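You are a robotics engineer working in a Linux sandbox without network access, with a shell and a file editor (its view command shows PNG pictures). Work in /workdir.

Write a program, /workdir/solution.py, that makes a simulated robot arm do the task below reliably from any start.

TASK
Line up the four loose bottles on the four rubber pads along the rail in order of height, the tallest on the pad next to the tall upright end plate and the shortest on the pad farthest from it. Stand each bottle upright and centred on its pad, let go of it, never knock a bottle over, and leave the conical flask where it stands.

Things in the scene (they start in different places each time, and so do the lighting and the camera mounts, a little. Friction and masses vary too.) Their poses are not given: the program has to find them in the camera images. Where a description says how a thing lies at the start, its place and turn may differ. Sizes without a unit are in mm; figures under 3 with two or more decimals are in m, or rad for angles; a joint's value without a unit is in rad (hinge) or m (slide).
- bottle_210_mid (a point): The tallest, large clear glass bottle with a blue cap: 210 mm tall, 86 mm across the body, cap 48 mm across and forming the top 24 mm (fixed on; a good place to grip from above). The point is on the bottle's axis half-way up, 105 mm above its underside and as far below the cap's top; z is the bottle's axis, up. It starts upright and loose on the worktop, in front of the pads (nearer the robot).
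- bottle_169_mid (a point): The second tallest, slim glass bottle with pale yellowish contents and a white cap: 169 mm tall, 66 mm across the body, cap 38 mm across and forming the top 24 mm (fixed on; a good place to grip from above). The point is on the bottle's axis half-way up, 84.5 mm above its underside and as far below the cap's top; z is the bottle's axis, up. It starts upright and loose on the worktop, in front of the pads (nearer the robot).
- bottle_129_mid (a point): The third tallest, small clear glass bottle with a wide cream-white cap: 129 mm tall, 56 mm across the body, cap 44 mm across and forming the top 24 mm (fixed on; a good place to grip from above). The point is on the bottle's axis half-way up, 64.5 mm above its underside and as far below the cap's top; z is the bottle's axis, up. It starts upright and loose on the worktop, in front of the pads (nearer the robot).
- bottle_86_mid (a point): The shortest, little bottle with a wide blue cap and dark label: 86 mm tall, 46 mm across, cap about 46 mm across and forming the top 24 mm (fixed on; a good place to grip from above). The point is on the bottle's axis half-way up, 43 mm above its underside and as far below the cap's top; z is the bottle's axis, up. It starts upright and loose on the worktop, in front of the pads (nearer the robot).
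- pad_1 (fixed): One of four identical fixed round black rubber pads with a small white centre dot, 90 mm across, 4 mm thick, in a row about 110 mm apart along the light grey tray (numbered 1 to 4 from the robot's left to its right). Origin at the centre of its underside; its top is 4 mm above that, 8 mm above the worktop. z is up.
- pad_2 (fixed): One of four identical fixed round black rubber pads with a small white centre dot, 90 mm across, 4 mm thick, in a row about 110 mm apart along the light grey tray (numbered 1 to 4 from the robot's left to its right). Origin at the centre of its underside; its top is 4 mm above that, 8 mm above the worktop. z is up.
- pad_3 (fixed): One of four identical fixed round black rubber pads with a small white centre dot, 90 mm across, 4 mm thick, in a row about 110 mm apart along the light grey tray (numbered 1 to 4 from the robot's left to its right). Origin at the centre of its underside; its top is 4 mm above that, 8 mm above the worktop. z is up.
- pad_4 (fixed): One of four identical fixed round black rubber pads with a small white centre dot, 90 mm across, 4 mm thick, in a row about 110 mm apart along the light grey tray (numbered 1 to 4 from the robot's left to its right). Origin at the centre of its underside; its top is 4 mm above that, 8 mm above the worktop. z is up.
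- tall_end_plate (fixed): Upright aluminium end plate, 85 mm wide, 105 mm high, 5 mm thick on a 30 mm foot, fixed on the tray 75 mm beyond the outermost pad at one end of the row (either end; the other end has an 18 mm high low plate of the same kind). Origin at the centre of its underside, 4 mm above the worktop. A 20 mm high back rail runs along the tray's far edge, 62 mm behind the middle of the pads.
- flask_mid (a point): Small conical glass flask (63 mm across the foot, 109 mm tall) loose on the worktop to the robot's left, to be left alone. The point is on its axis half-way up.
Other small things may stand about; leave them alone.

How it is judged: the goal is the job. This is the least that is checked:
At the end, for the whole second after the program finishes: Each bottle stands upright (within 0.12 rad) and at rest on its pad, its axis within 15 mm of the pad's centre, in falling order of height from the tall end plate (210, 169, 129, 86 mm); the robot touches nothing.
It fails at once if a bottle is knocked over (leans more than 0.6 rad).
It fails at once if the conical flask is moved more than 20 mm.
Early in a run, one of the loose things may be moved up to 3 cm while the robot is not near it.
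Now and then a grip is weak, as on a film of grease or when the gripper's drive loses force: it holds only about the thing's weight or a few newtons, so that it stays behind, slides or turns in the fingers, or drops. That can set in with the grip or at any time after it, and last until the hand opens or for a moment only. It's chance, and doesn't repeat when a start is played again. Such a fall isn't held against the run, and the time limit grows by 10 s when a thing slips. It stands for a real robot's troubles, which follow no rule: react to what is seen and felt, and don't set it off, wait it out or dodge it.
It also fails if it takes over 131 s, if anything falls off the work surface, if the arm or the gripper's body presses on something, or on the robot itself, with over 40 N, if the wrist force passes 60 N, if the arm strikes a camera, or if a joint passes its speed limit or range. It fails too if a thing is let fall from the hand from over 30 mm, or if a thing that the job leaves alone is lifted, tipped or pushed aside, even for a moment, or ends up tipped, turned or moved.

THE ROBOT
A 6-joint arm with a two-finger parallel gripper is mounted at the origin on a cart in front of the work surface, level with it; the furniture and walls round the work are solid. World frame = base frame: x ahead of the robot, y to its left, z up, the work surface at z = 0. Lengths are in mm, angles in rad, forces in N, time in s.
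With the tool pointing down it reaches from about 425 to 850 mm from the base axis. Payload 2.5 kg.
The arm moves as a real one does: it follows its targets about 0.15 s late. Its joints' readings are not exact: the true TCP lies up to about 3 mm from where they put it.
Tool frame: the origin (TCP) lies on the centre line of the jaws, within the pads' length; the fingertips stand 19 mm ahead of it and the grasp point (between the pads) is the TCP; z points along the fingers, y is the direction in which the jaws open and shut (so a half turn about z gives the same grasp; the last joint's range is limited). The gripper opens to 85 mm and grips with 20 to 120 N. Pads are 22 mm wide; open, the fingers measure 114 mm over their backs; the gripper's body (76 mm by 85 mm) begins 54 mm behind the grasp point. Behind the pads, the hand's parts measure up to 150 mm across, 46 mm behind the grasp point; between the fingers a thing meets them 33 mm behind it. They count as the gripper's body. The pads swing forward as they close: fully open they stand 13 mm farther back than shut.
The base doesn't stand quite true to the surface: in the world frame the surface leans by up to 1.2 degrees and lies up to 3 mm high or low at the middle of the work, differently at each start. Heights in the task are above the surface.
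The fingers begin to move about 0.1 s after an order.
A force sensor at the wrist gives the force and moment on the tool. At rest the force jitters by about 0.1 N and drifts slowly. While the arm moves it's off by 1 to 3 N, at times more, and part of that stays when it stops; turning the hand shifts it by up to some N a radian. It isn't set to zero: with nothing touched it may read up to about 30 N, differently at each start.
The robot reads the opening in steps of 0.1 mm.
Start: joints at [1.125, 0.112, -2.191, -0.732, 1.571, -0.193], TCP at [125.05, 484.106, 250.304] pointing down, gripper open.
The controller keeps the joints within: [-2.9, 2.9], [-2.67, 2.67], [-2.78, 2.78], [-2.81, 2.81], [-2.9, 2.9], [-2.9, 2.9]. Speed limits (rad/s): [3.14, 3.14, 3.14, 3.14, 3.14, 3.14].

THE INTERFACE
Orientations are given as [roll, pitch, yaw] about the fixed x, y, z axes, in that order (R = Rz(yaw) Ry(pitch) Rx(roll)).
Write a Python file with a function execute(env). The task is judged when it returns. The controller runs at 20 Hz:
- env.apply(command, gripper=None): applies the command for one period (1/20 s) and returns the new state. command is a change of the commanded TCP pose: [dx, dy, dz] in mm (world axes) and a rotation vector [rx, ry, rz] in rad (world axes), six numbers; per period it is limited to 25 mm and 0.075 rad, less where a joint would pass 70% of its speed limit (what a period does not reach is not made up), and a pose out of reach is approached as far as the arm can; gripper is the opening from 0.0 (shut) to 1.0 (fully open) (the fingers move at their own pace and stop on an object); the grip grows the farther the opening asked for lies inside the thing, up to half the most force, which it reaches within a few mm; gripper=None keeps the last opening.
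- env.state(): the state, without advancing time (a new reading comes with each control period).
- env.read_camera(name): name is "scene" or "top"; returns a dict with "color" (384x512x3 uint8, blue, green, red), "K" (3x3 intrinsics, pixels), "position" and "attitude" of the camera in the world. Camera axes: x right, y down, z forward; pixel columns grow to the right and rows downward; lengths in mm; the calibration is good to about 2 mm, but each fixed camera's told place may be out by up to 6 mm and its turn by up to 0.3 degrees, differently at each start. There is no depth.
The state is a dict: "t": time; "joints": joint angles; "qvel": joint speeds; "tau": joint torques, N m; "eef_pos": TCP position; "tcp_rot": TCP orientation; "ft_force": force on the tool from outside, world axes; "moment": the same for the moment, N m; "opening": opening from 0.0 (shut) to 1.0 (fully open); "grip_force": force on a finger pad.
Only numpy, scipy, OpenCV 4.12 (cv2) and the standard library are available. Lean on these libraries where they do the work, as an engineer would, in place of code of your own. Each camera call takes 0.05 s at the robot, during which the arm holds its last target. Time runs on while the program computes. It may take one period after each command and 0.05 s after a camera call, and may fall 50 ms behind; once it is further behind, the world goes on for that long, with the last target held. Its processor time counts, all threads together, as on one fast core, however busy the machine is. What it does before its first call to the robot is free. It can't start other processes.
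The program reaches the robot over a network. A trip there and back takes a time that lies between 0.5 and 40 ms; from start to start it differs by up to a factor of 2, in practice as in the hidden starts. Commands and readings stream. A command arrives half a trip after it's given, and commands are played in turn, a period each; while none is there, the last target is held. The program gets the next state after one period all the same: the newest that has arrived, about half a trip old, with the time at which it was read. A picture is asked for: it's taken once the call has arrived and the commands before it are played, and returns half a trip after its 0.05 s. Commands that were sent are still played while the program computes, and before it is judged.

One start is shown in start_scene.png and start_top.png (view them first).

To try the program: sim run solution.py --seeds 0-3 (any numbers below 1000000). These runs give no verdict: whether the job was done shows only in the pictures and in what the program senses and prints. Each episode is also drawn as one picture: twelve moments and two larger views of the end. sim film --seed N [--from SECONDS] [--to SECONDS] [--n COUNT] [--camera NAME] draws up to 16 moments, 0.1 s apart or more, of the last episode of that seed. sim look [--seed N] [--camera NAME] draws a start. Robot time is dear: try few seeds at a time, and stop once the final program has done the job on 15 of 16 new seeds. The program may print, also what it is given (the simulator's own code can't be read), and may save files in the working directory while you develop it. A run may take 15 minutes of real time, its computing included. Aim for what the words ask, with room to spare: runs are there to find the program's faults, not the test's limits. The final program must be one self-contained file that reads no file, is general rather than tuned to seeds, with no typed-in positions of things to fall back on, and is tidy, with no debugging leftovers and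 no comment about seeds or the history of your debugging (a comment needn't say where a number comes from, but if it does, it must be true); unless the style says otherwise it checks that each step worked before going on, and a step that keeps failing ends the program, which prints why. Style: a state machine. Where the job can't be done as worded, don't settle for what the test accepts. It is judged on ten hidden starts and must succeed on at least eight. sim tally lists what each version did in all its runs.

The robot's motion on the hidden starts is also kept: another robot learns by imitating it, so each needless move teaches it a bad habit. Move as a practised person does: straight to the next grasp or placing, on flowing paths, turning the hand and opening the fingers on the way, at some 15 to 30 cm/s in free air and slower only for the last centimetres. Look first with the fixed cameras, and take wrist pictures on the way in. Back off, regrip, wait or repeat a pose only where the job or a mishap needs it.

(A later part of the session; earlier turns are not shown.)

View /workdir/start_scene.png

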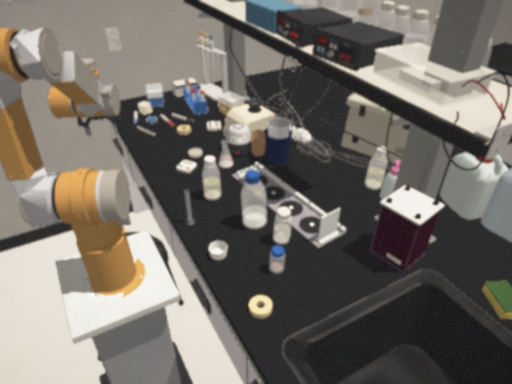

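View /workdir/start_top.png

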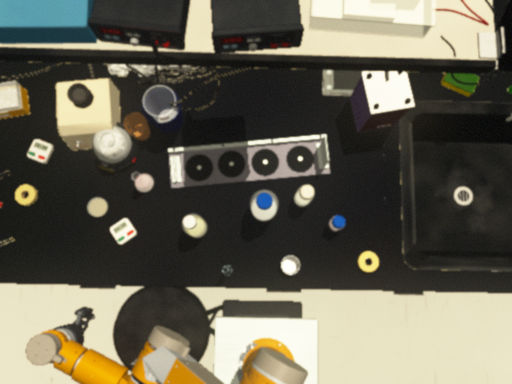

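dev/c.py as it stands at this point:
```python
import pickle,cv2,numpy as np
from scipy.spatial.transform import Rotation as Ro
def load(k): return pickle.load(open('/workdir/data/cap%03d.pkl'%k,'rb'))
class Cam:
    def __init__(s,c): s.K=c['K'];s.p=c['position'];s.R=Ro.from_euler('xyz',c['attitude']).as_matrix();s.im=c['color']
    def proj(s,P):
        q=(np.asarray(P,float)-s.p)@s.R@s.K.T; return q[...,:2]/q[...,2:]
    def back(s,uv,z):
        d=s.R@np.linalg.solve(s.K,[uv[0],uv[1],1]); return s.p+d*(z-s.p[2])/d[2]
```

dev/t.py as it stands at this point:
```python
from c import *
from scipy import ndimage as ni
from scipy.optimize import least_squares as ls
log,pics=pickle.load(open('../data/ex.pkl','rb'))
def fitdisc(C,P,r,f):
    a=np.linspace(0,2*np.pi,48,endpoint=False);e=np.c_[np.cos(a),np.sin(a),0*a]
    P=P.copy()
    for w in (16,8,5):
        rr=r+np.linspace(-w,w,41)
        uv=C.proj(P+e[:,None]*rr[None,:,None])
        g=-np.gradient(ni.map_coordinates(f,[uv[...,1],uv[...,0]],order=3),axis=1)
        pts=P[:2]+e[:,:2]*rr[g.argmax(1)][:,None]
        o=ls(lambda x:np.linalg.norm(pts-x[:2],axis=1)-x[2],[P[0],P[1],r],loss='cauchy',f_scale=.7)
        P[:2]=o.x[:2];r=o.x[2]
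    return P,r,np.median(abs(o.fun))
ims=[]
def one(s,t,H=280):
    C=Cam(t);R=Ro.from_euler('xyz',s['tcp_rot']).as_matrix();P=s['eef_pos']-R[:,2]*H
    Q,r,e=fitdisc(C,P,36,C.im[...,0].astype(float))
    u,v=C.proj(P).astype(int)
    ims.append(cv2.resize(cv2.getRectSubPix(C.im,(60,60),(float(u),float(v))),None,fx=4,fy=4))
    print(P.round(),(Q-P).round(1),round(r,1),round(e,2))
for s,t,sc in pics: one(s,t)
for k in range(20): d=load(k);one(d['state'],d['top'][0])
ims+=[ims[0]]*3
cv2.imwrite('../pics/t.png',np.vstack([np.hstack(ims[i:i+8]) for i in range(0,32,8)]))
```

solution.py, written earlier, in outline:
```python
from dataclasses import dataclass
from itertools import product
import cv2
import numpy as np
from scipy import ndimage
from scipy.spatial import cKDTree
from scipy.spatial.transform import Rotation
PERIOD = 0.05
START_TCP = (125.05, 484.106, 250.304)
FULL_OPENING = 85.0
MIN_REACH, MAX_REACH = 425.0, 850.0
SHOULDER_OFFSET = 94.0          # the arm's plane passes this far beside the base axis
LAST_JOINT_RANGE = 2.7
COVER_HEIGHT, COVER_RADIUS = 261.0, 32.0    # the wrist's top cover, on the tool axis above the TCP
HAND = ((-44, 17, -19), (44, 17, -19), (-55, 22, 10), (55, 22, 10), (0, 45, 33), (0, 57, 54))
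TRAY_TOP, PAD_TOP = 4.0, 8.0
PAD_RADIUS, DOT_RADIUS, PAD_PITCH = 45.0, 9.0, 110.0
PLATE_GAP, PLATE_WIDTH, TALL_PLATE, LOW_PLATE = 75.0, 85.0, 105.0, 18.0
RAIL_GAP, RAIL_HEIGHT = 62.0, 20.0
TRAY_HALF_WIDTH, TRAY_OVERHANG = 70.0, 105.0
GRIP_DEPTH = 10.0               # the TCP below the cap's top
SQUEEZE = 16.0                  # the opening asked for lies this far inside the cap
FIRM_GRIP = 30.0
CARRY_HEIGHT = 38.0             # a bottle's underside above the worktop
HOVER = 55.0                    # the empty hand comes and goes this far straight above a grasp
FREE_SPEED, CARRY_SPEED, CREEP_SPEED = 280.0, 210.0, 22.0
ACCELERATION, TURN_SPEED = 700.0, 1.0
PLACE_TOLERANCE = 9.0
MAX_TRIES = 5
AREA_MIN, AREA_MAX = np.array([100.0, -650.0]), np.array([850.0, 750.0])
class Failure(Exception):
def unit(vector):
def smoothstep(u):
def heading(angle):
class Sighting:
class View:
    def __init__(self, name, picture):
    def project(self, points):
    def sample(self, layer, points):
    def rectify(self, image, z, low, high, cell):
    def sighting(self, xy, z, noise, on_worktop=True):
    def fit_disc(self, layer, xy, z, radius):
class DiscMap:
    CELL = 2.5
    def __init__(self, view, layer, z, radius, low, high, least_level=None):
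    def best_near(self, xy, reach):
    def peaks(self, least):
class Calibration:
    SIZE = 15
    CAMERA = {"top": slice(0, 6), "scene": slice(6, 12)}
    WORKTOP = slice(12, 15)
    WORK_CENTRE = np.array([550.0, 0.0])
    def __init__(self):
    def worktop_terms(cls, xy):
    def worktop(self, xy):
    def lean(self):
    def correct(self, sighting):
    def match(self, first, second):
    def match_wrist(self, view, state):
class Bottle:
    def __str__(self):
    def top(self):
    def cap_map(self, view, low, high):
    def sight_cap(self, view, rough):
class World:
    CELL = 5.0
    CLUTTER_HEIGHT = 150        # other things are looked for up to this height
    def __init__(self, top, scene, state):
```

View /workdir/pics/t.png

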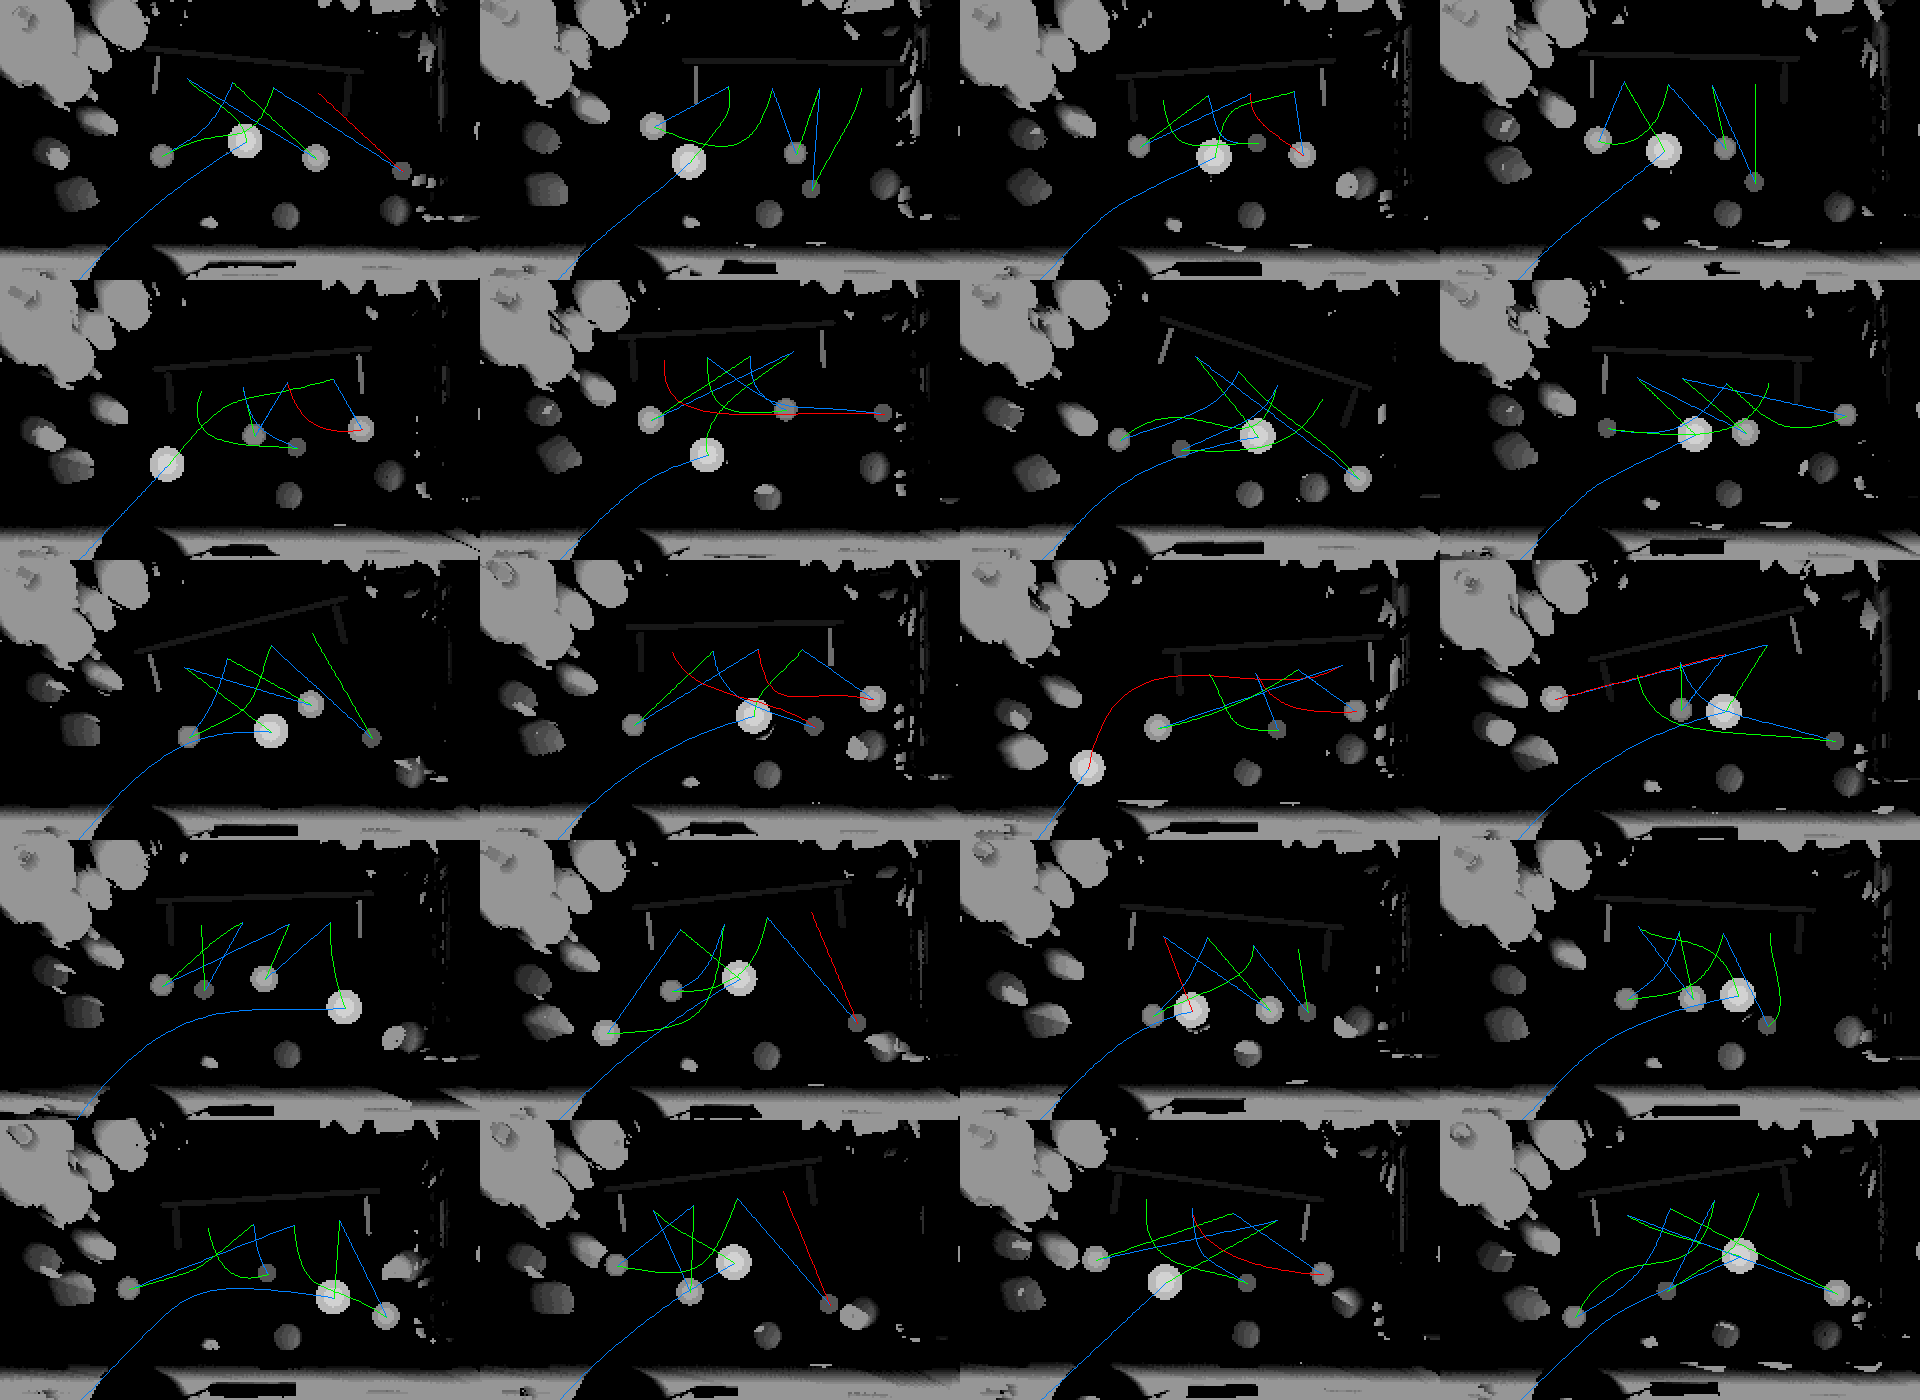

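```bash
cd /workdir/dev; cat > bias.py <<'E'
import sys,time,glob; sys.path.insert(0,'/workdir')
from c import load,pickle,cv2,np
import solution as S
om=S.Calibration.match; res=[]
def m(s,a,b):
    res.append((a,b)); om(s,a,b)
S.Calibration.match=m
P0=S.Calibration().covariance
N=np.zeros((12,12));r=np.zeros(12);keep=[]
for k in range(20):
    d=load(k);res.clear()
    sc=S.View('scene',d['scene'][0]);w=S.World(S.View('top',d['top'][0]),sc,d['state'])
    J=[];y=[];A=[];R=[]
    for a,b in res:
        ty=[i for i,bt in enumerate(w.bottles) if bt.cap is a]
        ty=ty[0] if ty else (4 if any(a is p for p in w.pads) else 5)
        u=S.unit(b.xy-sc.position[:2]) if ty<5 else np.array([1.,0]);B=np.zeros((2,12));B[:,2*ty]=u;B[:,2*ty+1]=[-u[1],u[0]]
        J.append(a.jacobian-b.jacobian);y.append(b.xy-a.xy);A.append(B);R+=[a.noise**2+b.noise**2]*2
    J=np.vstack(J);y=np.hstack(y);A=np.vstack(A);W=np.linalg.inv(J@P0@J.T+np.diag(R))
    N+=A.T@W@A;r+=A.T@W@y;keep.append((J,y,A,W))
b=np.linalg.solve(N,r);print(b.reshape(6,2).round(1),np.sqrt(np.diag(np.linalg.inv(N))).round(1))
E=[];T=[]
for J,y,A,W in keep:
    th=P0@J.T@W@(y-A@b);T.append(th);e=y-A@b-J@th
    E.append((A.T@e))
print(np.std(E,0).round(1)); print((np.mean(T,0)/np.sqrt(np.diag(P0))).round(1),(np.std(T,0)/np.sqrt(np.diag(P0))).round(1))
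E
python3 bias.py 2>&1 | grep -v -i -e warn -e distanceT
```

```text
[[-5.4 -1. ]
 [-3.8 -0.4]
 [-2.8  0.4]
 [-2.9 -0.7]
 [ 1.6 -0.4]
 [-1.3 10.3]] [1.9 1.5 1.8 1.5 1.8 1.5 1.7 1.5 1.8 1.5 1.3 1.4]
[1.3 1.4 1.1 1.1 0.9 0.7 1.  1.1 0.9 0.7 0.7 0.5]
[-0.1 -0.1  0.1 -0.1  0.1  0.1  0.1  0.1 -0.  -0.1 -0.  -0.1 -0.   0.
  0.4] [0.5 0.5 0.4 0.5 0.5 0.4 0.4 0.4 0.5 0.6 0.3 0.5 0.4 0.8 0.8]
```

```bash
cd /workdir/dev; cat > t.py <<'E'
import sys; sys.path.insert(0,'/workdir')
from c import *
import solution as S
log,pics=pickle.load(open('../data/ex.pkl','rb'))
L=[(s,t) for s,t,_ in pics]+[(load(k)['state'],load(k)['top'][0]) for k in range(20)]
ims=[]
for s,t in L:
    v=S.View('top',t);c=s['eef_pos']-261*Ro.from_euler('xyz',s['tcp_rot']).as_matrix()[:,2];xy,z=c[:2],c[2]
    r,sc=S.DiscMap(v,'cover',z,32,xy-15,xy+15).best_near(xy,15);f,sh=v.fit_disc('cover',r,z,32)
    print(xy.round(),(r-xy).round(1),round(sc,2),(f-xy).round(1),round(sh,2))
    im=v.rectify(t['color'],z,xy-60,xy+60,.5);cv2.circle(im,tuple(((f-xy+60)*2)[::-1].astype(int)),64,(0,0,255));ims.append(im)
ims+=[ims[0]]*3
cv2.imwrite('../pics/t.png',np.vstack([np.hstack(ims[i:i+8]) for i in range(0,32,8)]))
E
python3 t.py
```

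View /workdir/pics/t.png

```text
[125. 484.] [  5.5 -12. ] 0.24 [  7.3 -10.2] 0.29
[380. 330.] [ 5.5 -4.5] 0.65 [ 6.1 -0.2] 0.7
[450. 124.] [ 5.5 -2. ] 0.74 [ 4.4 -1.1] 0.71
[450. 124.] [ 5.5 -2. ] 0.82 [ 3.8 -0.9] 0.78
[450. 124.] [ 5.5 -2. ] 0.82 [ 3.9 -1.2] 0.76
[450. 124.] [ 5.5 -2. ] 0.77 [ 4.1 -1.1] 0.69
[640.  -0.] [ 5.5 -2. ] 0.86 [ 3.8 -1.8] 0.83
[ 620. -200.] [ 3. -2.] 0.83 [ 2.4 -1.6] 0.79
[ 400. -300.] [ 3. -2.] 0.84 [ 1.6 -0.1] 0.79
[125. 483.] [-2. -7.] 0.22 [-0.7 -5.3] 0.28
[125. 484.] [  5.5 -12. ] 0.24 [  6.3 -10.2] 0.3
[126. 485.] [ -4.5 -14.5] 0.2 [ -2.1 -12. ] 0.22
[126. 485.] [ 5.5 -2. ] 0.3 [5.9 0.7] 0.7
[125. 484.] [  0.5 -14.5] 0.23 [  2.5 -14.3] 0.26
[125. 484.] [ -2. -12.] 0.26 [ -1.4 -10.6] 0.24
[125. 484.] [ -2.  -14.5] 0.25 [ -2.2 -12.5] 0.27
[126. 485.] [ -2.  -14.5] 0.24 [ -2.6 -13.4] 0.2
[125. 484.] [  0.5 -14.5] 0.24 [  1.3 -12.6] 0.32
[125. 483.] [  0.5 -12. ] 0.22 [  1.5 -10. ] 0.28
[125. 483.] [ 3.  -9.5] 0.21 [ 4.1 -9.6] 0.18
[125. 483.] [ -9.5 -14.5] 0.16 [ -6.7 -14.6] 0.26
[126. 485.] [-2.  -9.5] 0.22 [-1.2 -8. ] 0.2
[126. 485.] [-7. -7.] 0.24 [-7.7 -6.8] 0.22
[125. 484.] [  3. -12.] 0.24 [ 4.6 -9.8] 0.3
[125. 483.] [ -2.  -14.5] 0.2 [ -2.2 -13.1] 0.25
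[125. 483.] [ -7. -12.] 0.19 [ -7.9 -10.6] 0.19
[125. 483.] [ -4.5 -12. ] 0.24 [-3.5 -9.6] 0.22
[125. 483.] [  0.5 -12. ] 0.21 [ 1.8 -9.9] 0.26
[126. 485.] [-2.  -9.5] 0.2 [-2.4 -9.5] 0.23
```

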